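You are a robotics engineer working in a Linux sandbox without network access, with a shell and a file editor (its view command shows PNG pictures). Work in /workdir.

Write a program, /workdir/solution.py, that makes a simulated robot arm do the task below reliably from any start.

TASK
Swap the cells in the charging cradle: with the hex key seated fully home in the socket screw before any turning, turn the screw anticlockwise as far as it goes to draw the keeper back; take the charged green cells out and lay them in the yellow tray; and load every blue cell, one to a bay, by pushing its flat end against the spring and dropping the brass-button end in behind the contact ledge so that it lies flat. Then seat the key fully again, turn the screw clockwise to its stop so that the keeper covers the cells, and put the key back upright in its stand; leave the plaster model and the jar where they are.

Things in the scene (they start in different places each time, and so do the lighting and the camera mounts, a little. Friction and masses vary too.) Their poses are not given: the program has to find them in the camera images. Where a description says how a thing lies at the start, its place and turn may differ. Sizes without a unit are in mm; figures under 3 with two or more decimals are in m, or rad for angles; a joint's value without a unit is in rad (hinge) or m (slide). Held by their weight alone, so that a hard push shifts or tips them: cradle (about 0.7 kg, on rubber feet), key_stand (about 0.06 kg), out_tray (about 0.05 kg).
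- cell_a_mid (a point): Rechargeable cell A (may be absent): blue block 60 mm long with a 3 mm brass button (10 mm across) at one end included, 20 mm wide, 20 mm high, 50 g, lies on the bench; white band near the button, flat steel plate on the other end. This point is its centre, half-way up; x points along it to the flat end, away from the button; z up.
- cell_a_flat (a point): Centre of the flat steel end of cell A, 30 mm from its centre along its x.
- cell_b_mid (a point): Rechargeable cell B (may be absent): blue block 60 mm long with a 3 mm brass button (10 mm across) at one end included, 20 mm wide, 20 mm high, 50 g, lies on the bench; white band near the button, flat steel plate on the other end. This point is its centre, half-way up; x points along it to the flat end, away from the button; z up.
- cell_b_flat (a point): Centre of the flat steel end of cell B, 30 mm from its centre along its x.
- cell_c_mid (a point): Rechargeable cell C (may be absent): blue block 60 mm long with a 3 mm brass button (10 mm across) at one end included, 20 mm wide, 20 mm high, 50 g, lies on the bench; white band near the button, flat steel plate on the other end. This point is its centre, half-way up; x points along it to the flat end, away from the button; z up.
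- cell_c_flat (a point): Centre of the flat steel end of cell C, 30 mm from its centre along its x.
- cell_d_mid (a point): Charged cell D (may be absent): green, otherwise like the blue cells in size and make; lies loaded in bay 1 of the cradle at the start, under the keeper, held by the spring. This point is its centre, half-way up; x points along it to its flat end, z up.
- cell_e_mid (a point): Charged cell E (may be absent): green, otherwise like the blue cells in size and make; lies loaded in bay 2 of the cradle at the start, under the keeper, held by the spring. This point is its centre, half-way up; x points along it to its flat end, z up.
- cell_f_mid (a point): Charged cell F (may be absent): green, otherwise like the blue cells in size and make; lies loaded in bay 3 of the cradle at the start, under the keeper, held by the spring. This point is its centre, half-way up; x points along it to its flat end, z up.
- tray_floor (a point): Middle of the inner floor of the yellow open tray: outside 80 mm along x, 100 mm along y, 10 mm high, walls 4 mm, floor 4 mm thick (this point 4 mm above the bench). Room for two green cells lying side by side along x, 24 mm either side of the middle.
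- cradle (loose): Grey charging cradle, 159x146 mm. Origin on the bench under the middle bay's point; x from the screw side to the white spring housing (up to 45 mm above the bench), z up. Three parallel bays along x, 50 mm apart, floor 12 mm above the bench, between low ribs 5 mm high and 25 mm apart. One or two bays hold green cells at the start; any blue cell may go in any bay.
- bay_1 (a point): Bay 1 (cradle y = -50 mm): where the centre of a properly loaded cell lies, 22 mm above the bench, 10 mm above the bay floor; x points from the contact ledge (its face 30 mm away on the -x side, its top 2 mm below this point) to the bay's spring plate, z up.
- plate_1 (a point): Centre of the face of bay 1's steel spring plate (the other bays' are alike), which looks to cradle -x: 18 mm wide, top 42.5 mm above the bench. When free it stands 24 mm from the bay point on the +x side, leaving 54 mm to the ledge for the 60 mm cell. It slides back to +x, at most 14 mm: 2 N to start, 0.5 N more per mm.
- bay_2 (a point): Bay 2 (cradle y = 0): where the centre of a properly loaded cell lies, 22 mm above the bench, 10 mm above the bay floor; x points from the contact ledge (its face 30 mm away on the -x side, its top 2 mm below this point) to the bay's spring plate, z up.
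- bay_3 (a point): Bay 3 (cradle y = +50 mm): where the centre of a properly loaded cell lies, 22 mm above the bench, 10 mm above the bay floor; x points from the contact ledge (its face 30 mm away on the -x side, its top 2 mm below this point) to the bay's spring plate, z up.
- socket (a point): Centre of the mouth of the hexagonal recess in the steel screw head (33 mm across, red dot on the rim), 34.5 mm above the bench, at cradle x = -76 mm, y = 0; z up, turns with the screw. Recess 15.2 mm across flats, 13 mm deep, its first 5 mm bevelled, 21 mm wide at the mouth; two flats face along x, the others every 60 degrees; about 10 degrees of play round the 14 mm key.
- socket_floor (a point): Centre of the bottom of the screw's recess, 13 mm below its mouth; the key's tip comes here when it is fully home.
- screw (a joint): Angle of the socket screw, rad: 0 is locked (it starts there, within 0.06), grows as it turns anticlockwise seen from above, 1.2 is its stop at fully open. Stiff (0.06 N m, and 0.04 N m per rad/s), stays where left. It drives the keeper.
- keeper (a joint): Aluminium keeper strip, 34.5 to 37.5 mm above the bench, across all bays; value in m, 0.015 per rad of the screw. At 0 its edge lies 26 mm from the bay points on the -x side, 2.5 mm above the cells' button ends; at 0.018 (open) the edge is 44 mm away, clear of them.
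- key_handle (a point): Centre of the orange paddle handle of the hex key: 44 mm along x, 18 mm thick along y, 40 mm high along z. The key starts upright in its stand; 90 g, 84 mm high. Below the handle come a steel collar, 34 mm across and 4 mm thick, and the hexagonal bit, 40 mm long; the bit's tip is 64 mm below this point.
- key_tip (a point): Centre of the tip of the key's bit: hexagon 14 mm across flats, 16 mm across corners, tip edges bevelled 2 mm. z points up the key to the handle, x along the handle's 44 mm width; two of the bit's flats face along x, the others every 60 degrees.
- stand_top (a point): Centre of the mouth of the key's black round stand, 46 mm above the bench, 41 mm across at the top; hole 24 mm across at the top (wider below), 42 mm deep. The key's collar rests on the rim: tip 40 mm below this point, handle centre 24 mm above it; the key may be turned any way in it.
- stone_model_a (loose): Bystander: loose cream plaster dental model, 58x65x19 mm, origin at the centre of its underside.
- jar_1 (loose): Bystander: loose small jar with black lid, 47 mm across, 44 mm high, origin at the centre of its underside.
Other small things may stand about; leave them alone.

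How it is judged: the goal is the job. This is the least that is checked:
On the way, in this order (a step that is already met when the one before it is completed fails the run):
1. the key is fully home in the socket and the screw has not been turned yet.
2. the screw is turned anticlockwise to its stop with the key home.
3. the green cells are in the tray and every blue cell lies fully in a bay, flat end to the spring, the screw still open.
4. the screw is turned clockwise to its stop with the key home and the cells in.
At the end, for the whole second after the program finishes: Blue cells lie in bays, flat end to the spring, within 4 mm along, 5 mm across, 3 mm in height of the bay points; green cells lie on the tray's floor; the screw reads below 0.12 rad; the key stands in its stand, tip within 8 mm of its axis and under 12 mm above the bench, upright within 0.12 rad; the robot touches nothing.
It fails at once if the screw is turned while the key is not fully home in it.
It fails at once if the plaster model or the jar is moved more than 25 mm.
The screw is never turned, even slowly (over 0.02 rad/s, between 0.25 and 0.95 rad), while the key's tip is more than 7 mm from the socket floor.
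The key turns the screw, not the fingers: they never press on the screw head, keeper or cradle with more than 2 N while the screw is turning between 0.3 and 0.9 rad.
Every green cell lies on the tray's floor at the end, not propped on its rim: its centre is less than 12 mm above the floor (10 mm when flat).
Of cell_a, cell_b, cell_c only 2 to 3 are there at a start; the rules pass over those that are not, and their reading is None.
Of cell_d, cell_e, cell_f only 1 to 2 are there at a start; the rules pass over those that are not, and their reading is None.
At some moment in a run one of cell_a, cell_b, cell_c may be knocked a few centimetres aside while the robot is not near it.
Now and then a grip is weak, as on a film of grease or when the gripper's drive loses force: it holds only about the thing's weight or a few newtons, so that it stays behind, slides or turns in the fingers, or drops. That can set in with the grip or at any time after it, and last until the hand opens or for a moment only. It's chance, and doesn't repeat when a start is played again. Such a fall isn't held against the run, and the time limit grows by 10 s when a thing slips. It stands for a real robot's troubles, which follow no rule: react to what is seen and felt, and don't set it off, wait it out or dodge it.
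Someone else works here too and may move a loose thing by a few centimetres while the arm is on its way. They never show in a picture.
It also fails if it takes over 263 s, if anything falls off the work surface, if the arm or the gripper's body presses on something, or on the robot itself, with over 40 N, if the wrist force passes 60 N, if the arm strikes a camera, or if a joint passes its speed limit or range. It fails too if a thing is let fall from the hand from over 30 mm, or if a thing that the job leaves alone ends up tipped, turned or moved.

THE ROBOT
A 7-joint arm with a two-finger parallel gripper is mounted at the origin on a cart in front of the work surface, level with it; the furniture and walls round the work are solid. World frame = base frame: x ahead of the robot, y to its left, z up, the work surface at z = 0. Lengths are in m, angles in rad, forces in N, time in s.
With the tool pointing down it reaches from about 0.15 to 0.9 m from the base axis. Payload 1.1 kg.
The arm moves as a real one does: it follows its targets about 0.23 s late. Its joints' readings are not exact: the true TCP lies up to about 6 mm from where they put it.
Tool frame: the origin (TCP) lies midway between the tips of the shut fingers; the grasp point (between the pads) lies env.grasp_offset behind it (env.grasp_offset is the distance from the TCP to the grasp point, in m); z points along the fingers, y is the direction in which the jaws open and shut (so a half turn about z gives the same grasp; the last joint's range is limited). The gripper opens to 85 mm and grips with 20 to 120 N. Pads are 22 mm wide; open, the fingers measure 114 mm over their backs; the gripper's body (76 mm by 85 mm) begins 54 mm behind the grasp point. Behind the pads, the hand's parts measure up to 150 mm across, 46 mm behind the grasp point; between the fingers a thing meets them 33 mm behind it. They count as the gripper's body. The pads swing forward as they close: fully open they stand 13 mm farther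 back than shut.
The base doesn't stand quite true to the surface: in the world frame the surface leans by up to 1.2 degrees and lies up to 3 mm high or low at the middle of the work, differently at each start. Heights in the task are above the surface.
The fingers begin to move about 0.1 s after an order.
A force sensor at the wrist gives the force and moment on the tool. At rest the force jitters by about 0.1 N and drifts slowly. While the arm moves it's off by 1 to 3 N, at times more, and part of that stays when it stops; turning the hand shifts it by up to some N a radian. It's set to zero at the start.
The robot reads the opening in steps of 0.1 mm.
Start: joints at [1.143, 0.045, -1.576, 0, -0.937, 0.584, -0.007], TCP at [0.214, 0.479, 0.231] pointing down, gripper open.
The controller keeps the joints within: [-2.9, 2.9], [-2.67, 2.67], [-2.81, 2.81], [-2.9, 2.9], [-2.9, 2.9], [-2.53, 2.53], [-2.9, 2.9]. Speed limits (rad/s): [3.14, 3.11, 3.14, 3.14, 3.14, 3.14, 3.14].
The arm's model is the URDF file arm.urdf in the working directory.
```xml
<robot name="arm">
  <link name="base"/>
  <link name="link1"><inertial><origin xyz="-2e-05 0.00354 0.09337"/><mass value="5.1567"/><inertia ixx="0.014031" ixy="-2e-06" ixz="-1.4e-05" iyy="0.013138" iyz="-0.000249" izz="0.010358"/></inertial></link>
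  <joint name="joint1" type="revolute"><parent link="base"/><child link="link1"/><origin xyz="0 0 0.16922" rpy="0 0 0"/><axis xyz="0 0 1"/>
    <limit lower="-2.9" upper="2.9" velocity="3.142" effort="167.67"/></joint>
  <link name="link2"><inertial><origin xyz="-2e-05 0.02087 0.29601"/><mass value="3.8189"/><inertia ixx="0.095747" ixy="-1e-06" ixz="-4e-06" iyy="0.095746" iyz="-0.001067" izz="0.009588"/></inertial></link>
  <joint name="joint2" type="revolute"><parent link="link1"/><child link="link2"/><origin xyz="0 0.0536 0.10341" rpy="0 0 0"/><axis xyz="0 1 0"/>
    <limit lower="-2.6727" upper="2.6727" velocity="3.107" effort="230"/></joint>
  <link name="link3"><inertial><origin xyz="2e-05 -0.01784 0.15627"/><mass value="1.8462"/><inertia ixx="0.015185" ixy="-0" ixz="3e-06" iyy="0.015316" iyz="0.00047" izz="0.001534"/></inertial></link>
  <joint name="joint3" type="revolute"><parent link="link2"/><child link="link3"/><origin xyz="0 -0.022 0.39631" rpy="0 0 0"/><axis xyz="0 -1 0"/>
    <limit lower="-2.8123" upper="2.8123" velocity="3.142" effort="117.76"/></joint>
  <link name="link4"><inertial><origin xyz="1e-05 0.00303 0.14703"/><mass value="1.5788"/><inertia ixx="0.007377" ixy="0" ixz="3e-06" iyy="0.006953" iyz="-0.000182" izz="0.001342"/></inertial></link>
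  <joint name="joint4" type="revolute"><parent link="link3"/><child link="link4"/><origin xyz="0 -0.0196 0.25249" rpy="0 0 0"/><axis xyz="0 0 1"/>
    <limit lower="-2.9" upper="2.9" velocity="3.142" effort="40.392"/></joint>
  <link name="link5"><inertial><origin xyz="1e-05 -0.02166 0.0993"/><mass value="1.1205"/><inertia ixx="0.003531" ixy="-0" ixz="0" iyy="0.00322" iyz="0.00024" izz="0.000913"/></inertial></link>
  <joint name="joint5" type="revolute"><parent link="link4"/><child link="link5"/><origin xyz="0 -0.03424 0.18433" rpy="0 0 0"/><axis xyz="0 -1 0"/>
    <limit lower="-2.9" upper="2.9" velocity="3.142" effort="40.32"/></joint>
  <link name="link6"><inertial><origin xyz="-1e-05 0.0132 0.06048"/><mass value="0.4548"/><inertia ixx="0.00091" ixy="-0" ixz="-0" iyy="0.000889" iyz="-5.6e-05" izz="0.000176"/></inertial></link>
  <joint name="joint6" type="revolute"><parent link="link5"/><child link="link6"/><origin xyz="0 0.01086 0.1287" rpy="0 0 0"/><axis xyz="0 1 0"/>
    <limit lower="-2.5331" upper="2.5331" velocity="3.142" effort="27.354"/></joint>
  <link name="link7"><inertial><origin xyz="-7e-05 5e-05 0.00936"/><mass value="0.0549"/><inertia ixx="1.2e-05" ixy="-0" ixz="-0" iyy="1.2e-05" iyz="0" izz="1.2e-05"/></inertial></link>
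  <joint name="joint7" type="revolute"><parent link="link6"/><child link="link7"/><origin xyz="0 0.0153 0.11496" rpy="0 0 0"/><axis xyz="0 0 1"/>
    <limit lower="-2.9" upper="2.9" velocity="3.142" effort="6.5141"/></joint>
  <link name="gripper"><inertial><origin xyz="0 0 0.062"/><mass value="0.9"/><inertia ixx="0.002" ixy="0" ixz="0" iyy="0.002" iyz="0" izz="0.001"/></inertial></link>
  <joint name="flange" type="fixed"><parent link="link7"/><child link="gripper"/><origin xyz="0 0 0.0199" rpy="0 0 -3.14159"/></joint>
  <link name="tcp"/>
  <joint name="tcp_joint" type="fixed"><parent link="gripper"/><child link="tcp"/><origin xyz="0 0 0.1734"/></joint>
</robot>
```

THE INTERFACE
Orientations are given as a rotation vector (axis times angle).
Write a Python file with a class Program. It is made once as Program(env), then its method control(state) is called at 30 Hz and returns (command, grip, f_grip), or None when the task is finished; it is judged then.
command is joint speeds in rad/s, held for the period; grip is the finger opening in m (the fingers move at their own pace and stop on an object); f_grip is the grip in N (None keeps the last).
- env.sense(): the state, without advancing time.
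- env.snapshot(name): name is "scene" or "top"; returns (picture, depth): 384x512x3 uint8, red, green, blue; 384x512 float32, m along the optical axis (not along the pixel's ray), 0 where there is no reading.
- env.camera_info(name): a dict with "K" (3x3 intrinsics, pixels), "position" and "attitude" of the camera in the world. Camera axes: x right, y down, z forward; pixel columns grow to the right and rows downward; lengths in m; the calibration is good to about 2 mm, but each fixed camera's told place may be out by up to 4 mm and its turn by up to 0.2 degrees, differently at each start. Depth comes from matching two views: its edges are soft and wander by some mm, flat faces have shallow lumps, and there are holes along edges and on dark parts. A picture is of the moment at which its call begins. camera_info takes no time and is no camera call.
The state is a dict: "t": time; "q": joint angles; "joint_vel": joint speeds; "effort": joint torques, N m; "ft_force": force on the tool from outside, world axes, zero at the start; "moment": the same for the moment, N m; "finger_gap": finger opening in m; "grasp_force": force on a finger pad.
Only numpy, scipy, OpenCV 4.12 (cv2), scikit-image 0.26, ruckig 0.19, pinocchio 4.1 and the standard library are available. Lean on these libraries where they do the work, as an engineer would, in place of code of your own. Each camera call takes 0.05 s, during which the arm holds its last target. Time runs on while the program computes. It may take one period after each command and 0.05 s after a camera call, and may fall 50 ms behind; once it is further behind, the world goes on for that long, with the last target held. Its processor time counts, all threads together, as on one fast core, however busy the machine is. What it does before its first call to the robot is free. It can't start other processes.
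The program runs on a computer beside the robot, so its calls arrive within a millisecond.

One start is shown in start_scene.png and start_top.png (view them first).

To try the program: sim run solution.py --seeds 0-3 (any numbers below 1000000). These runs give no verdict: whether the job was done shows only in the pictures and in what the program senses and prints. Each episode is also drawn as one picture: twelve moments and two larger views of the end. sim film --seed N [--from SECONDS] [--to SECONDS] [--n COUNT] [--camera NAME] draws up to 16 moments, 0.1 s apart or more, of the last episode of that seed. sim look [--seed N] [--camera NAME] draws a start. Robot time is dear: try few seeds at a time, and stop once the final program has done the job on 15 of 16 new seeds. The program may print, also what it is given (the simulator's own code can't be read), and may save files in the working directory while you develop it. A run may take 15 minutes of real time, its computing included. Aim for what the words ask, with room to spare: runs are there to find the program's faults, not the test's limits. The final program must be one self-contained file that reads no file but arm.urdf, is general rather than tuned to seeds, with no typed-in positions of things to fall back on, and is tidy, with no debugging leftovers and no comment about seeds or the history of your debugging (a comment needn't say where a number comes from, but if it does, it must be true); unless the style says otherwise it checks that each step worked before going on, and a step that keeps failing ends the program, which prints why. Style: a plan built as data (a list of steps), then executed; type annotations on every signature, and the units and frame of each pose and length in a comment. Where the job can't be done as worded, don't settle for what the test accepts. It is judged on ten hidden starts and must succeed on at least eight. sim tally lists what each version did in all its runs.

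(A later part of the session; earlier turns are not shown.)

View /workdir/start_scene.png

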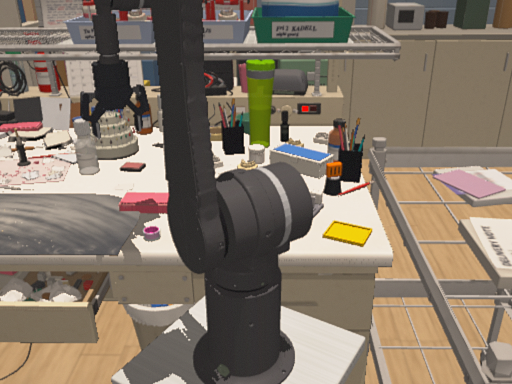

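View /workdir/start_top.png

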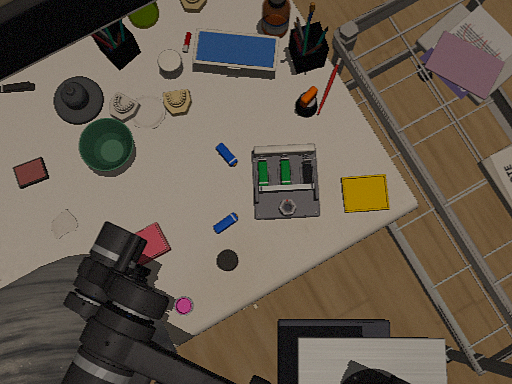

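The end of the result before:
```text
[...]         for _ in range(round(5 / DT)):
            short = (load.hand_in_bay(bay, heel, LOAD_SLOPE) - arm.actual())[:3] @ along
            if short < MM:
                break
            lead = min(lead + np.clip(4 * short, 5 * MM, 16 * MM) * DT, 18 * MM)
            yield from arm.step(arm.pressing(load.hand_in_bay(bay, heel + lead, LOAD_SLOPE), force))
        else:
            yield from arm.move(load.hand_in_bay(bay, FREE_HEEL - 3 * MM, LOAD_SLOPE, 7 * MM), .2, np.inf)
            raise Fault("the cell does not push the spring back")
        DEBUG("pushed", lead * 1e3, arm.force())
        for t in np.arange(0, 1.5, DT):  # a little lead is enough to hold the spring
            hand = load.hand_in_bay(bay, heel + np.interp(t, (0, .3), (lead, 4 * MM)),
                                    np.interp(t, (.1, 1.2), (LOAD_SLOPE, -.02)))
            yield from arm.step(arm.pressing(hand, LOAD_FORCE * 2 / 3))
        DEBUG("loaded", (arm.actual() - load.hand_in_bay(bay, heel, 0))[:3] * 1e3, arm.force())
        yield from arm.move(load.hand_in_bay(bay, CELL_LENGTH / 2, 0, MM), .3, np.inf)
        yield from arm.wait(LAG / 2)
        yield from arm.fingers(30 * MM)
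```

View /workdir/pics/part_4_32.png

```bash
cd /workdir; sed -n 290,456p dev/c_task.py; cat dev/last.log
```

```bash
cd /workdir; wc -l dev/b_scene.py; sed -n 1,330p dev/b_scene.py
```

```bash
cd /workdir; sed -n 330,800p dev/b_scene.py; cat dev/d_debug.py
```

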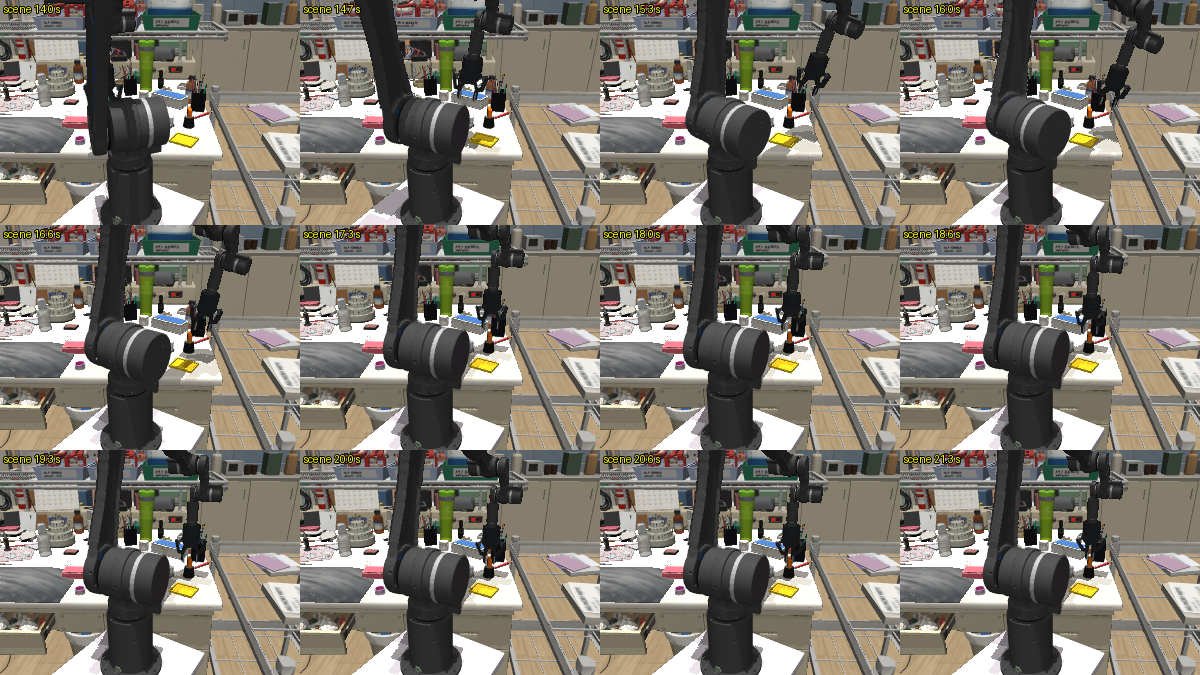

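```text

    def rescue_key(self) -> Action:
        """Pick up the fallen key; standing back then puts it in its stand, or else lays it on the bench.

        A key that lies handily is taken with the hand leaned over its handle, so that leaning the
        other way stands it up. Any other is taken from above, to be laid down handily first.
        """
        arm, scene = self.arm, self.scene
        handle = scene.fallen_key.copy()
        handle[YAW] = wrap(handle[YAW], about=bearing(handle))
        lean, turn = 0.0, abs(handle[YAW] - bearing(handle))
        lying = (handle[Z], handle[LEAN])
        if lying in (FLAT_KEY, EDGEWISE_KEY) and .9 < turn < 2.3 and self.rescue_room(handle) > 3 * MM:
            lean = handle[LEAN] / 2
        elif turn > WRIST_RANGE:
            handle[YAW], handle[LEAN] = wrap(handle[YAW] + np.pi, about=bearing(handle)), -handle[LEAN]
        self.report("  picking up the fallen key")
        hand = pose(*handle[:YAW + 1], lean)
        hand[:3] = to_outer(hand, (0, 0, -6 * MM if lean else -10 * MM))
        arm.opening = (36 if lying == EDGEWISE_KEY else 62) * MM
        if any(apart(hand, miss) < 12 * MM for miss in self.misses):  # no room beside the handle: take the bit
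            bit = to_outer(key_by_handle(handle), (0, 0, 24 * MM))
            hand, lean, arm.opening = pose(*bit[:2], max(bit[Z] - 10 * MM, 3 * MM), handle[YAW]), 0.0, 32 * MM
        yield from self.travel(hand + pose(z=40 * MM))
        yield from arm.settle()
        arm.tare()
        contact = yield from arm.lower(hand[Z], FEEL_SPEED, back=4 * MM)
        if contact is not None and contact[Z] > hand[Z] + 15 * MM:
            self.misses.append(hand)
        yield from arm.settle()
        grip = pose(*to_inner(arm.actual(), key_by_handle(handle)[:3]) * (1, 0, 1), lean=handle[LEAN] - lean)
        yield from arm.take(Load("orange", grip, crosswise=True), pose(z=12 * MM), .3)
        scene.fallen_key = None
        arm.load.crosswise = arm.gap > HANDLE_THICKNESS + 5 * MM

    def rescue_room(self, handle: Array) -> float:
        """The gap (m) between other things and the hand when leaned over a lying key with its handle at this pose."""
        points = self.scene.obstacles(handle)
        x, y, _ = to_inner(pose(*handle[:2], yaw=handle[YAW]), points).T
        others = points[(x < -70 * MM) | (x > 30 * MM) | (abs(y) > 30 * MM)]
        return hand_clearance(pose(*handle[:LEAN], handle[LEAN] / 2), 62 * MM, others)

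    def seat_key(self, turned: float) -> Action:
        """Put the key fully home in the socket, its handle at the yaw turned (rad) in the cradle frame."""
        arm, scene = self.arm, self.scene
        load = arm.load
        for _ in range(2):
            yield from self.travel(self.show_pose(pose(*scene.socket[:2], .13, scene.cradle[YAW] + turned)))
            picture = yield from self.look()
            if not self.check_grip(picture) or abs(load.grip[LEAN]) > .05 or abs(load.grip[X]) > 8 * MM \
                    or abs(load.grip[Z] - KEY_GRIP[Z]) > 9 * MM:
                raise Fault("the key sits badly in the fingers")
            self.track_cradle(picture, partly_hidden=True)
            home = load.hand_for(offset(scene.socket, yaw=turned))
            if (yield from self.feel_for_socket(home)):
                return
            yield from arm.rise(home[Z] + SOCKET_DEPTH + 10 * MM, .1)
        raise Fault("the key does not go home")

    def feel_for_socket(self, home: Array) -> Action:
        """Feel the key's way into the socket; True if it meets the floor, as it should at the hand pose home."""
        arm = self.arm
        yield from arm.move(home + pose(z=SOCKET_DEPTH + 25 * MM))
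        yield from arm.move(home + pose(z=SOCKET_DEPTH + 10 * MM), .5)
        yield from arm.settle()
        arm.tare()
        ring = [pose(5 * MM * np.cos(a), 5 * MM * np.sin(a)) for a in np.arange(4) * np.pi / 2]
        for _ in range(6):
            contact = yield from arm.probe(pose(*arm.target[:2], home[Z] - 4 * MM, *home[YAW:]), TOUCH_SPEED,
                                           lambda force: force[Z] > 5, back=MM, give_way=True)
            DEBUG("peck", None if contact is None else (contact - home)[:3] * 1e3, arm.felt)
            if contact is None or contact[Z] < home[Z] - 2 * MM or arm.grip_is_weak:
                yield from arm.regrip()  # the key may have slid up between the fingers
                break
            short, aside = contact[Z] - home[Z], arm.felt[:2]
            if short < 4.4 * MM:
                return True
            if short < SOCKET_DEPTH and np.hypot(*aside) > 1:  # on the bevel: go the way that it pushes
                yield from arm.move(arm.target + pose(*(aside / np.hypot(*aside) * MM)))
            elif abs(short - SOCKET_DEPTH) < 4 * MM and ring:  # on the rim: try beside it
                yield from arm.rise(contact[Z] + 4 * MM, .3)
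                yield from arm.move(home + ring.pop() + pose(z=short + 4 * MM), .3)
            else:
                break
            yield from arm.wait(LAG)
        return False

    def twist_key(self, angle: float, floor: float) -> Action:
        """One period of turning the seated key by angle (rad) about its own axis.

        The hand gives way to side forces, and presses the key lightly on the socket's floor, which
        it met at TCP height floor, m.
        """
        arm = self.arm
        key = pose(*to_outer(arm.target, arm.load.grip[:3]), arm.target[YAW] + angle) + arm.yielding()
        hand = arm.load.hand_for(key)
        hand[Z] = floor
        yield from arm.step(arm.pressing(hand, SEAT_FORCE))

    def turn_screw(self, stop: float) -> Action:
        """Turn the seated key until the screw meets the stop (rad), then slacken it; True if the stop was felt.

        The flats carry less than twice the screw's friction before the key rides over them and
        wedges, so the stop is told by a small rise of the torque, and the travel past it is bounded.
        """
        arm, scene = self.arm, self.scene
        sign, floor = 1 if stop == SCREW_OPEN else -1, arm.actual()[Z]
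        lowest = floor - 6 * MM
        square = arm.target[YAW] + stop - scene.screw  # rad, yaw of a key square in the screw at its stop
        self.felt_stop = None
        speed, regrips = 0.0, 0  # rad/s; count
        running: list[float] = []  # N m, torques while the screw turns slowly and freely
        recent: deque[float] = deque(maxlen=5)
        track: list[Array] = []  # the hand's poses
        while (left := sign * (square - arm.actual()[YAW]) + SOCKET_PLAY) > -.14:
            speed = min(speed + 1.5 * DT, .5 if left > .4 else .2)
            yield from self.twist_key(sign * speed * DT, floor)
            track.append(arm.actual())
            floor = max(min(floor, track[-1][Z]), lowest)  # follow the key if it finds more depth
            recent.append(-sign * arm.twist())
            if .07 < left < .25 and recent[-1] > .02:
                running.append(recent[-1])
            if left < .045 and np.mean(recent) > max(np.mean(running or [0]), .055) + STOP_RISE:
                self.felt_stop = scene.screw = stop
                break
            if np.mean(recent) > .25:
                break
            if arm.grip_is_weak or arm.gap > HANDLE_THICKNESS + MM:
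                if regrips == 3:
                    break
                self.report("  the key is loose in the fingers; gripping again")
                yield from arm.regrip(-sign * 1.2 * SOCKET_PLAY)  # back to where the key is slack
                speed, regrips = 0.0, regrips + 1
        DEBUG("stop", left, np.mean(running or [0]), np.mean(recent), (arm.load_position() - scene.socket[:3]) * 1e3)
        slack = arm.actual()[YAW] - sign * (SOCKET_PLAY - min(left, 0))
        while sign * (arm.target[YAW] - slack) > 0:
            yield from self.twist_key(-sign * .4 * DT, floor)
        for _ in range(round(1.5 * LAG / DT)):
            yield from self.twist_key(0, floor)
        if self.felt_stop == stop:
            self.refine_calibration(np.array(track))
        return self.felt_stop == stop

    def refine_calibration(self, track: Array) -> None:
        """Refine the upright hand's correction from its poses, track, while the seated key turned.

        The socket's axis lies midway between the jaws at every yaw, and the camera knows where it is.
        """
        if np.ptp(track[:, YAW]) > .8:
            across = np.c_[-np.sin(track[:, YAW]), np.cos(track[:, YAW])]
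            misses = (across * (self.scene.socket[:2] - track[:, :2])).sum(1)
            error = np.append(np.linalg.lstsq(across, misses, rcond=None)[0], 0)
            DEBUG("socket error", error * 1e3)
            if np.linalg.norm(error) < 5 * MM:
                self.arm.correct(error)
                self.show_error -= error

    def withdraw_key(self) -> Action:
        """Lift the key out of the socket, giving way sideways so that it does not take the cradle along."""
        arm = self.arm
        floor = arm.actual()[Z]
        for wiggle, pull in ((.15, 3.5), (-.3, 3.5), (0, BUMP_FORCE)):  # rad, N
            goal = pose(*arm.target[:2], floor + SOCKET_DEPTH + 4 * MM, *arm.target[YAW:])
            if (yield from arm.probe(goal, FEEL_SPEED, lambda force: force[Z] < -pull, give_way=True)) is None:
                DEBUG("out", arm.force())
                return
            DEBUG("sticks")
seed 30: ran (179.34 s, 8.12 s of it while the program computed)
  peaks (forces smoothed over 0.04 s; joint_speed as a share of its limit): {'wrist_N': 24.82, 'joint_speed': 0.73}
  printed:
    dev/runs/1799228834049
       1.6 s  match the arm to the camera
      13.7 s  open the keeper
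      49.4 s  lay green cell 1 in the tray
      66.6 s  lay green cell 2 in the tray
      82.6 s  load blue cell 1
     103.6 s  load blue cell 2
     125.3 s  shut the keeper
     128.4 s    the key is no longer to be seen
     131.0 s  shut the keeper
     134.0 s    the key is no longer to be seen
     136.6 s  shut the keeper
     139.7 s    the key is no longer to be seen
     142.3 s  shut the keeper
     177.2 s  finished
seed 31: ran (201.6 s, 8.38 s of it while the program computed)
  peaks (forces smoothed over 0.04 s; joint_speed as a share of its limit): {'wrist_N': 25.12, 'joint_speed': 0.73}; upsets: ['out_tray was moved 18 mm at 15.4 s', 'cell_c knocked at 37.5 s']
  printed:
    dev/runs/1799228834816
       1.5 s  match the arm to the camera
      13.3 s  open the keeper
      47.7 s  lay green cell 1 in the tray
      62.9 s  lay green cell 2 in the tray
      78.1 s  load blue cell 1
     100.5 s  load blue cell 2
     123.0 s  load blue cell 3
     132.0 s    the grip is too weak to push the spring back
     141.2 s  load blue cell 3
     162.5 s  shut the keeper
     199.4 s  finished
seed 32: stopped at 21.29 s: the force at the wrist passed 60 N (21.29 s, 1.41 s of it while the program computed)
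  peaks (forces smoothed over 0.04 s; joint_speed as a share of its limit): {'wrist_N': 60.87, 'joint_speed': 0.49}
  printed:
    dev/runs/1799228834349
       1.6 s  match the arm to the camera
      12.7 s  open the keeper
seed 33: ran (213.98 s, 8.63 s of it while the program computed)
  peaks (forces smoothed over 0.04 s; joint_speed as a share of its limit): {'wrist_N': 26.69, 'joint_speed': 0.73}; upsets: ['out_tray was moved 18 mm at 16.0 s', 'cell_a knocked at 59.2 s']
  printed:
    dev/runs/1799228834689
       1.6 s  match the arm to the camera
      13.8 s  open the keeper
      48.6 s  lay green cell 1 in the tray
      58.4 s    the cell does not come free of the cradle
      61.2 s  lay green cell 1 in the tray
      78.6 s  lay green cell 2 in the tray
      94.5 s  load blue cell 1
     102.7 s    the grip is too weak to push the spring back
     110.8 s  load blue cell 1
     131.6 s  load blue cell 2
     153.9 s  load blue cell 3
     176.7 s  shut the keeper
     211.7 s  finished
seed 30 drawn, picture: /workdir/pics/film_64_30.png
seed 31 drawn, picture: /workdir/pics/film_64_31.png
seed 32 drawn, picture: /workdir/pics/film_64_32.png
seed 33 drawn, picture: /workdir/pics/film_64_33.png
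4 run
```

```text
372 dev/b_scene.py

# --------------------------------------------------------------------------------------- scene

@dataclass
class Scene:
    """What was last seen of the work."""
    picture: Picture
    cradle: Array
    screw: float  # rad
    cradle_slid: bool = False  # since the survey before
    tray: Optional[Array] = None
    stand: Optional[Array] = None
    key: Optional[Array] = None  # if it stands upright
    fallen_key: Optional[Array] = None  # pose of its handle's centre, if it does not
    cells: dict[str, list[Array]] = field(default_factory=dict)  # poses, by colour
    heights: Array = field(default_factory=lambda: np.zeros(PLAN_SHAPE))  # plan view, m

    @property
    def socket(self) -> Array:
        """Pose of the socket's floor, unturned."""
        return offset(self.cradle, x=SOCKET_X, z=SOCKET_FLOOR)

    @property
    def bays(self) -> list[Array]:
        """Poses of properly loaded cells."""
        return [offset(self.cradle, y=y, z=BAY_FLOOR + CELL_WIDTH / 2) for y in BAY_Y]

    @property
    def tray_places(self) -> list[Array]:
        """Poses of two cells side by side in the tray."""
        return [offset(self.tray, y=side * 23 * MM, z=TRAY_FLOOR + CELL_WIDTH / 2) for side in (-1, 1)]

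    def floor(self, p: Array) -> float:
        """Height (m) of the surface under a pose."""
        x, y, _ = to_inner(self.cradle, p[:3])
        if -98 * MM < x < 61 * MM and abs(y) < 73 * MM:
            return BAY_FLOOR
        in_tray = self.tray is not None and (abs(to_inner(self.tray, p[:3])[:2]) < (40 * MM, 50 * MM)).all()
        return TRAY_FLOOR if in_tray else 0.0

    def is_in_bay(self, cell: Array, short: float = 8 * MM, aside: float = 8 * MM) -> bool:
        """Whether a cell lies along a bay, flat end to the spring, at most short of its place and aside from it, m."""
        places = [to_inner(bay, cell[:3]) for bay in self.bays]
        fits = any(-short < x < 4 * MM and abs(y) < aside for x, y, _ in places)
        return fits and abs(wrap(cell[YAW] - self.cradle[YAW])) < .12

    def is_loaded(self, cell: Array) -> bool:
        """A cell that is up on a rib lies aside, and one whose button is perched on the ledge lies short.

        Perching is to be feared if the cradle slid away from the push, so the limit is then stricter.
        """
        return self.is_in_bay(cell, 0 if self.cradle_slid else .9 * MM, 3.5 * MM)

    def is_in_tray(self, cell: Array) -> bool:
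        """Whether a cell lies wholly inside the tray's walls."""
        corners = to_outer(cell, box((-28, 28), (-9, 9), (0, 0), "").corners)
        return self.tray is not None and (abs(to_inner(self.tray, corners)[:, :2]) < (36 * MM, 46 * MM)).all()

    def key_is_stowed(self) -> bool:
        return self.key is not None and self.stand is not None and apart(self.key, self.stand) < 6 * MM

    def vacant(self, places: list[Array]) -> list[int]:
        """The indices of the places (poses for a cell) with no cell in, across or close beside them."""
        cells = [c for group in self.cells.values() for c in group]
        points = np.vstack([to_outer(c, np.linspace((-.03, 0, 0), (.03, 0, 0), 7)) for c in cells] or [[0, 0, 0]])
        return [i for i, p in enumerate(places) if not (abs(to_inner(p, points)[:, :2]) < (.04, .035)).all(1).any()]

    def solids(self) -> list[Solid]:
        """The models of the things that stand or lie in known poses."""
        things = [(self.cradle, cradle_model(self.screw)), (self.tray, TRAY), (self.stand, STAND), (self.key, KEY),
                  *[(c, cell_model(colour)) for colour, group in self.cells.items() for c in group]]
        return [solid for p, model in things if p is not None for solid in placed(p, model)]

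    def map_heights(self) -> None:
        """Fill in heights: from the models for the known things, from the depth image for the rest."""
        picture = self.picture
        solids = self.solids() + placed(self.cradle, SPRINGS)
        if self.fallen_key is not None:
            solids += placed(key_by_handle(self.fallen_key), placed(pose(yaw=np.pi / 2), KEY))
        others = ~picture.bare() & ~grown(picture.camera.outline(solids), 5) & ~grown(picture.hidden, 3)
        seen = cv2.dilate(np.where(others, np.nan_to_num(picture.points[..., Z]), 0).astype(np.float32), disc(5))
        others = cv2.morphologyEx((others & (seen > 12 * MM)).astype(np.uint8), cv2.MORPH_OPEN, disc(2)) > 0
        # The depth image blurs a thin rim down to about half its height.
        points = picture.camera.points_at(others, np.minimum(2 * seen, seen + 45 * MM)[others])
        index = np.round((points[:, :2] - PLAN_ORIGIN) / GRID).astype(int)
        inside = ((index >= 0) & (index < PLAN_SHAPE)).all(1)
        self.heights = np.zeros(PLAN_SHAPE, np.float32)
        np.maximum.at(self.heights, tuple(index[inside].T), points[inside, Z])
        for solid in sorted(solids, key=lambda s: s.corners[:, Z].max()):
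            ring = np.round((solid.corners[:, :2] - PLAN_ORIGIN)[:, ::-1] / GRID * 16).astype(np.int32)
            cv2.fillConvexPoly(self.heights, cv2.convexHull(ring), float(solid.corners[:, Z].max()), shift=4)

    def tops(self) -> Array:
        """Points (m) on the tops of all things."""
        raised = self.heights > 0
        return np.c_[PLAN_XY[raised], self.heights[raised]]

    def obstacles(self, near: Array) -> Array:
        """Points (m) on the tops and inside the things that are within the hand's span of the pose near."""
        tops = self.tops()
        tops = tops[np.linalg.norm(tops[:, :2] - near[:2], axis=1) < .2]
        points = np.vstack([tops - (0, 0, down) for down in (0, .03, .06, .09)])
        return points[points[:, Z] > 0]

    def highest_between(self, a: Array, b: Array) -> float:
        """Height (m) of the tallest thing within 60 mm of the way from pose a to pose b."""
        tops, way = self.tops(), b[:2] - a[:2]
        share = np.clip((tops[:, :2] - a[:2]) @ way / (way @ way + 1e-9), 0, 1)
        near = np.linalg.norm(tops[:, :2] - a[:2] - share[:, None] * way, axis=1) < 60 * MM
        return float(tops[near, Z].max(initial=0))

    def free_spot(self, near: Array, radius: float) -> Array:
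        """A pose on the bench with radius (m) of bare bench round it, close to near.

        It keeps away from the bench's edge and from things tall enough to be in the hand's way.
        """
        picture = self.picture
        clutter = cv2.morphologyEx((~picture.bare()).astype(np.uint8), cv2.MORPH_OPEN, disc(2))
        bare = (picture.plan(clutter == 0, 0) > .5) & (self.heights == 0)
        room = cv2.distanceTransform(bare.astype(np.uint8), cv2.DIST_L2, 5) * GRID
        void = cv2.morphologyEx((picture.points[..., Z] < -.05).astype(np.uint8), cv2.MORPH_OPEN, disc(2))
        to_edge = cv2.distanceTransform((picture.plan(void, 0) < .5).astype(np.uint8), cv2.DIST_L2, 5) * GRID
        to_tall = cv2.distanceTransform((self.heights < 55 * MM).astype(np.uint8), cv2.DIST_L2, 5) * GRID
        cost = (np.linalg.norm(PLAN_XY - near[:2], axis=-1) + 20 * np.maximum(radius - room, 0)
                + 3 * np.maximum(2 * radius - to_edge, 0) + 5 * np.maximum(radius + 45 * MM - to_tall, 0))
        return pose(*plan_to_bench(np.unravel_index(np.argmin(cost), PLAN_SHAPE)))


def hand_clearance(hand: Array, opening: float, tops: Array) -> float:
    """The least gap (m) between the points tops and the hand at this pose and opening (m), or above it."""
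    x, y, z = to_inner(hand, tops).T / MM
    half = opening / MM / 2
    # Half-width in x, inner and outer y, and lower z of the hand's parts, mm.
    parts = [(11, half, half + 14.5, 0), (16, 0, half + 30, 42), (20, 0, 64 + half / 4, 60), (38, 0, 43, 73)]
    gaps = [np.max([abs(x) - a, inner - abs(y), abs(y) - outer, low - z], axis=0) for a, inner, outer, low in parts]
    return float(np.min(gaps, initial=np.inf)) * MM


# ----------------------------------------------------------------------------------------- arm

TOOL_FLIP = np.diag([1., -1., -1.])  # hand frame to the URDF's tool frame
SENSOR_TO_TCP = 0.1734  # m
LAG = 0.23  # s
JOINT_SPEED = 2.4  # rad/s
WRIST_RANGE = 2.83  # rad, of the last joint
GIVE = 0.55 * MM  # m per N by which the target gives way to a side force
BUMP_FORCE = 14.0  # N; more than this on a free move is a collision
# Limits of free moves for each element of a pose: per s, per s^2 and per s^3.
SPEED = np.array([.4, .4, .3, 1.8, 1., 1.])
ACCELERATION = np.array([1.4, 1.4, 1.4, 5., 3., 3.])
JERK = 8 * ACCELERATION


class Arm:
    """Moves and senses in the bench frame. Its actions are generators that yield one command a period."""

    def __init__(self, camera: Camera, state: dict[str, Any]) -> None:
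        self.model = pin.buildModelFromUrdf("arm.urdf")
        self.data = self.model.createData()
        self.tcp = self.model.getFrameId("tcp")
        self.bench_turn, self.bench_origin = camera.bench_turn, camera.bench_origin
        self.shift = np.zeros(3)  # m, from where the joints put the TCP to where it really is
        self.wrenches: deque[Array] = deque(maxlen=5)
        self.zero = np.zeros(6)
        self.sense(state)
        self.q = np.array(state["q"])  # joint targets, rad
        self.posture = self.q[5]  # rad; the spare degree of freedom keeps joint 6 near this
        position, turn = self.forward(self.q)
        lean, yaw, tilt = Rotation.from_matrix(turn).as_euler("yzx")
        self.target = pose(*position, yaw, lean, tilt)
        self.opening = float(state["finger_gap"])  # m
        self.grip_force = 40.0  # N
        self.sink = 0.0  # m, of the target below a contact that is being pressed on
        self.felt = np.zeros(3)  # N, the force at a probe's last contact
        self.load: Optional[Load] = None

    def sense(self, state: dict[str, Any]) -> None:
        self.state = state
        self.wrenches.append(np.r_[state["ft_force"], state["moment"]])

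    @property
    def gap(self) -> float:
        """Between the pads, m."""
        return float(self.state["finger_gap"])

    @property
    def grip_is_weak(self) -> bool:
        return self.state["grasp_force"] < self.grip_force / 2

    def forward(self, q: Array) -> tuple[Array, Array]:
        """Position (m) and rotation matrix of the hand at joint angles q, rad."""
        pin.framesForwardKinematics(self.model, self.data, q)
        tool = self.data.oMf[self.tcp]
        return (self.bench_turn.T @ (tool.translation - self.bench_origin) + self.shift,
                self.bench_turn.T @ tool.rotation @ TOOL_FLIP)

    def actual(self) -> Array:
        """The hand's pose: its position and yaw by the joints' readings, its lean and tilt as ordered."""
        position, turn = self.forward(np.array(self.state["q"]))
        yaw = self.target[YAW] + pin.log3(turn @ rotation(self.target).T)[Z]
        return pose(*position, yaw, self.target[LEAN], self.target[TILT])

    def load_position(self) -> Array:
        """Where the load's origin is, m."""
        return to_outer(self.actual(), self.load.grip[:3])

    def correct(self, error: Array) -> None:
        """Take note that the TCP is further by error (x, y, z; m) than it was thought to be."""
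        self.shift = self.shift + error
        self.target = self.target + pose(*error)

    def reachable_yaw(self, hand: Array, period: float) -> float:
        """The yaw (rad) nearest to that of the pose hand, up to whole periods, that the wrist can reach."""
        return bearing(hand) + float(np.clip(wrap(hand[YAW] - bearing(hand), period), -WRIST_RANGE, WRIST_RANGE))

    def tare(self) -> None:
        self.zero = np.mean(self.wrenches, axis=0)

    def force(self) -> Array:
        """Force (N) on the upright hand or its load since the tare.

        The level part is worked out from the moment, which is much less noisy than the force.
        """
        wrench = self.wrenches[-1] - self.zero
        lever = SENSOR_TO_TCP - (self.load.grip[Z] if self.load else 0)
        return np.array([-wrench[4] / lever, wrench[3] / lever, wrench[2]])

    def twist(self) -> float:
        """Moment (N m) about the vertical since the tare."""
        return float(self.wrenches[-1][5] - self.zero[5])

    def step(self, goal: Array) -> Action:
        """One period towards the pose goal."""
        q, turn = self.q.copy(), rotation(goal)
        for first in (True, False, False):
            position, now = self.forward(q)
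            error = np.r_[self.bench_turn @ (goal[:3] - position), self.bench_turn @ pin.log3(turn @ now.T)]
            jacobian = pin.computeFrameJacobian(self.model, self.data, q, self.tcp, pin.LOCAL_WORLD_ALIGNED)
            drift = np.zeros(7)
            if first:  # only on fast moves, so that no joint creeps during fine work
                drift[5] = min(20 * np.linalg.norm(error) ** 2 / .01, .2) * (self.posture - q[5])
            q += drift + np.linalg.lstsq(jacobian, error - jacobian @ drift, rcond=1e-3)[0]
        speeds = (np.clip(q, self.model.lowerPositionLimit + .03, self.model.upperPositionLimit - .03) - self.q) / DT
        speeds /= max(1, abs(speeds).max() / JOINT_SPEED)
        self.q, self.target = self.q + speeds * DT, goal.copy()
        yield speeds, self.opening, self.grip_force
        if self.load and self.gap < 11 * MM:
            self.load = None
            raise Fault("the load slipped out of the fingers")

    def wait(self, duration: float) -> Action:
        for _ in range(round(duration / DT)):
            yield from self.step(self.target)

    def settle(self) -> Action:
        """Wait until the arm has caught up with its targets and stands still."""
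        for i in range(45):
            yield from self.step(self.target)
            if i > 3 and abs(self.state["joint_vel"]).max() < .012 and abs(self.state["q"] - self.q).max() < .004:
                break

    def move(self, goal: Array, pace: float = 1.0, limit: float = BUMP_FORCE) -> Action:
        """A straight free move to the pose goal at a share, pace, of full speed; limit is in N."""
        start, way = self.target.copy(), goal - self.target
        if abs(way).max() < 1e-5:
            return
        request, path = InputParameter(1), Trajectory(1)
        request.current_position, request.target_position = [0.], [1.]
        request.max_velocity, request.max_acceleration, request.max_jerk = (
            [float(min(pace * np.min(limits / (abs(way) + 1e-9)), 1e3))] for limits in (SPEED, ACCELERATION, JERK))
        Ruckig(1).calculate(request, path)
        rest = np.mean(self.wrenches, axis=0)[:3]
        for t in np.arange(DT, path.duration + DT, DT):
            yield from self.step(start + way * path.at_time(min(t, path.duration))[0][0])
            if min(np.linalg.norm(self.wrenches[i][:3] - rest) for i in (-1, -2)) > limit \
                    and np.linalg.norm(self.wrenches[-1][:3]) > limit:
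                yield from self.recoil(start, 3 * MM)
                raise Fault("the hand bumped into something")

    def recoil(self, towards: Array, distance: float) -> Action:
        """Stop pushing at once, and come to rest distance (m) back towards the pose towards."""
        here, pushing = self.actual(), self.target[:3] - towards[:3]
        back = -pushing / (np.linalg.norm(pushing) + 1e-9)
        lead = back @ (here[:3] - self.target[:3])
        rest = self.target + pose(*(back * (lead + distance)))
        for _ in range(3):  # overshoot for a moment, which makes up for the arm's lag
            yield from self.step(rest + pose(*(back * np.clip(lead, 0, 6 * MM))))
        yield from self.step(rest)

    def yielding(self) -> Array:
        """The level change of pose, for one period, that makes the hand give way to a side force."""
        aside = self.force()[:2]
        if np.hypot(*aside) < .6:
            return pose()
        return pose(*(self.actual()[:2] + GIVE * aside - self.target[:2]) * DT / LAG)

    def pressing(self, hand: Array, force: float) -> Array:
        """The pose hand, at which the load just rests on something, raised or sunk to press with force, N."""
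        sink = np.clip(.25 * (force - self.force()[Z]), -3.5, 2.5) * MM
        self.sink += .25 * (sink - self.sink)
        return hand - pose(z=self.sink)

    def probe(self, goal: Array, speed: float, felt: Callable[[Array], bool], back: float = 0.0,
              give_way: bool = False) -> Action:
        """Move straight to the pose goal at speed (m/s) until felt(force), yielding sideways if give_way.

        Returns the hand's pose at the contact, after drawing back by back (m), or None without one.
        """
        way = goal - self.target
        count = max(1, round(np.linalg.norm(way[:3]) / speed / DT))
        for i in range(count + round(1.5 * LAG / DT)):
            yield from self.step(self.target + (i < count) * way / count + give_way * self.yielding())
            if felt(self.force()):
                contact, self.felt, self.sink = self.actual(), self.force(), -back
                yield from self.recoil(self.target - way, back)
                return contact
        return None

    def lower(self, z: float, speed: float, force: float = 3.0, back: float = 0.0) -> Action:
        """Probe straight down to TCP height z (m) at speed (m/s) until pushed up or aside by force, N."""
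        goal = self.target.copy()
        goal[Z] = z
        return (yield from self.probe(goal, speed, lambda f: f[Z] > force or np.hypot(*f[:2]) > force, back))

    def rise(self, z: float, pace: float = 1.0) -> Action:
        """Move straight up to at least TCP height z, m."""
        yield from self.move(self.target + pose(z=max(z - self.target[Z], 0)), pace)

    def fingers(self, opening: float) -> Action:
        """Order an opening (m) and wait until the fingers have stopped."""
```

```text
        """Order an opening (m) and wait until the fingers have stopped."""
        self.opening, self.load = opening, None
        yield from self.wait(.2)
        for _ in range(30):
            before = self.gap
            yield from self.wait(2 * DT)
            if abs(self.gap - before) < .25 * MM:
                break

    def grasp(self, load: Load) -> Action:
        self.grip_force = load.force
        yield from self.fingers(0.0)
        DEBUG("grasp", self.gap * 1e3, self.state["grasp_force"], self.force())
        gap = self.gap
        least = BIT_WIDTH if load.is_key and load.crosswise else load.width
        if not least - 3 * MM < gap < load.width + (5 if load.crosswise else 3) * MM:
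            yield from self.fingers(gap + 8 * MM)
            raise Fault(f"the fingers shut to {gap / MM:.0f} mm on a thing {load.width / MM:.0f} mm wide")
        self.load = load

    def regrip(self, turn: float = 0.0) -> Action:
        """Let go of a load that rests on something, turn the hand (rad) and grasp the load afresh."""
        load = self.load
        yield from self.fingers(self.gap + 10 * MM + abs(turn) * 20 * MM)
        if turn:
            yield from self.move(self.target + pose(yaw=turn), .5)
            yield from self.settle()
        yield from self.grasp(load)

    def take(self, load: Load, lift: Array, pace: float) -> Action:
        """Grasp the load and lift it by a small change of pose; if the grip goes weak, go back and renew it."""
        rest = self.target.copy()
        yield from self.grasp(load)
        for _ in range(3):
            yield from self.move(rest + lift, pace)
            if not self.grip_is_weak:
                return
            DEBUG("weak at lift")
            yield from self.move(rest, pace)
            yield from self.settle()
            yield from self.regrip()
        raise Fault("the grip stays weak")



import pickle, time, os
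np.set_printoptions(precision=3, suppress=True, linewidth=200)
_P = {}
def _f(x):
    if isinstance(x, (str, bool)) or x is None: return str(x)
    try: return str(np.round(np.asarray(x, float), 4).tolist())
    except Exception: return str(x)
QUIET = ('blue', 'green')
def DEBUG(*a):
    line = '        %.1f ' % _P['p'].arm.state['t'] + ' '.join(_f(x) for x in a)
    _P['lines'].append(line)
def DEBUG_TURN(left, arm): pass
_Base = Program
class Program(_Base):
    def __init__(self, env):
        super().__init__(env); _P['p'] = self; _P['lines'] = []; self.log = []; self.pics = []
        self.name = 'dev/runs/%d' % (time.time() * 1000); print(self.name)
    def report(self, text):
        super().report(text); _P['lines'].append('%.1f %s' % (self.arm.state['t'], text))
        open(self.name + '.txt', 'w').write('\n'.join(_P['lines']) + '\n')
    def look(self):
        p = yield from super().look()
        a = self.arm
        self.pics.append(dict(t=a.state['t'], rgb=p.rgb.astype('f2'), points=p.points.astype('f2'), hidden=p.hidden, hand=self.seen_hand(), gap=a.gap,
                              load=None if a.load is None else (a.load.colour, a.load.grip.copy()), cradle=self.scene.cradle.copy() if hasattr(self, 'scene') else None))
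        return p
    def control(self, s):
        a = self.arm
        c = super().control(s)
        self.log.append(np.r_[s['t'], a.target, a.forward(np.array(s['q']))[0], s['ft_force'], s['moment'], s['finger_gap'], s['grasp_force'], s['q'], a.force(), a.twist()])
        if c is None or (s['t'] > 258 and not hasattr(self, 'saved')):
            self.saved = 1
            cam = {k: v for k, v in vars(self.camera).items() if k != 'env'}
            pickle.dump(dict(log=np.array(self.log), pics=self.pics[-20:], cam=cam), open(self.name + '.pkl', 'wb'))
        return c
```

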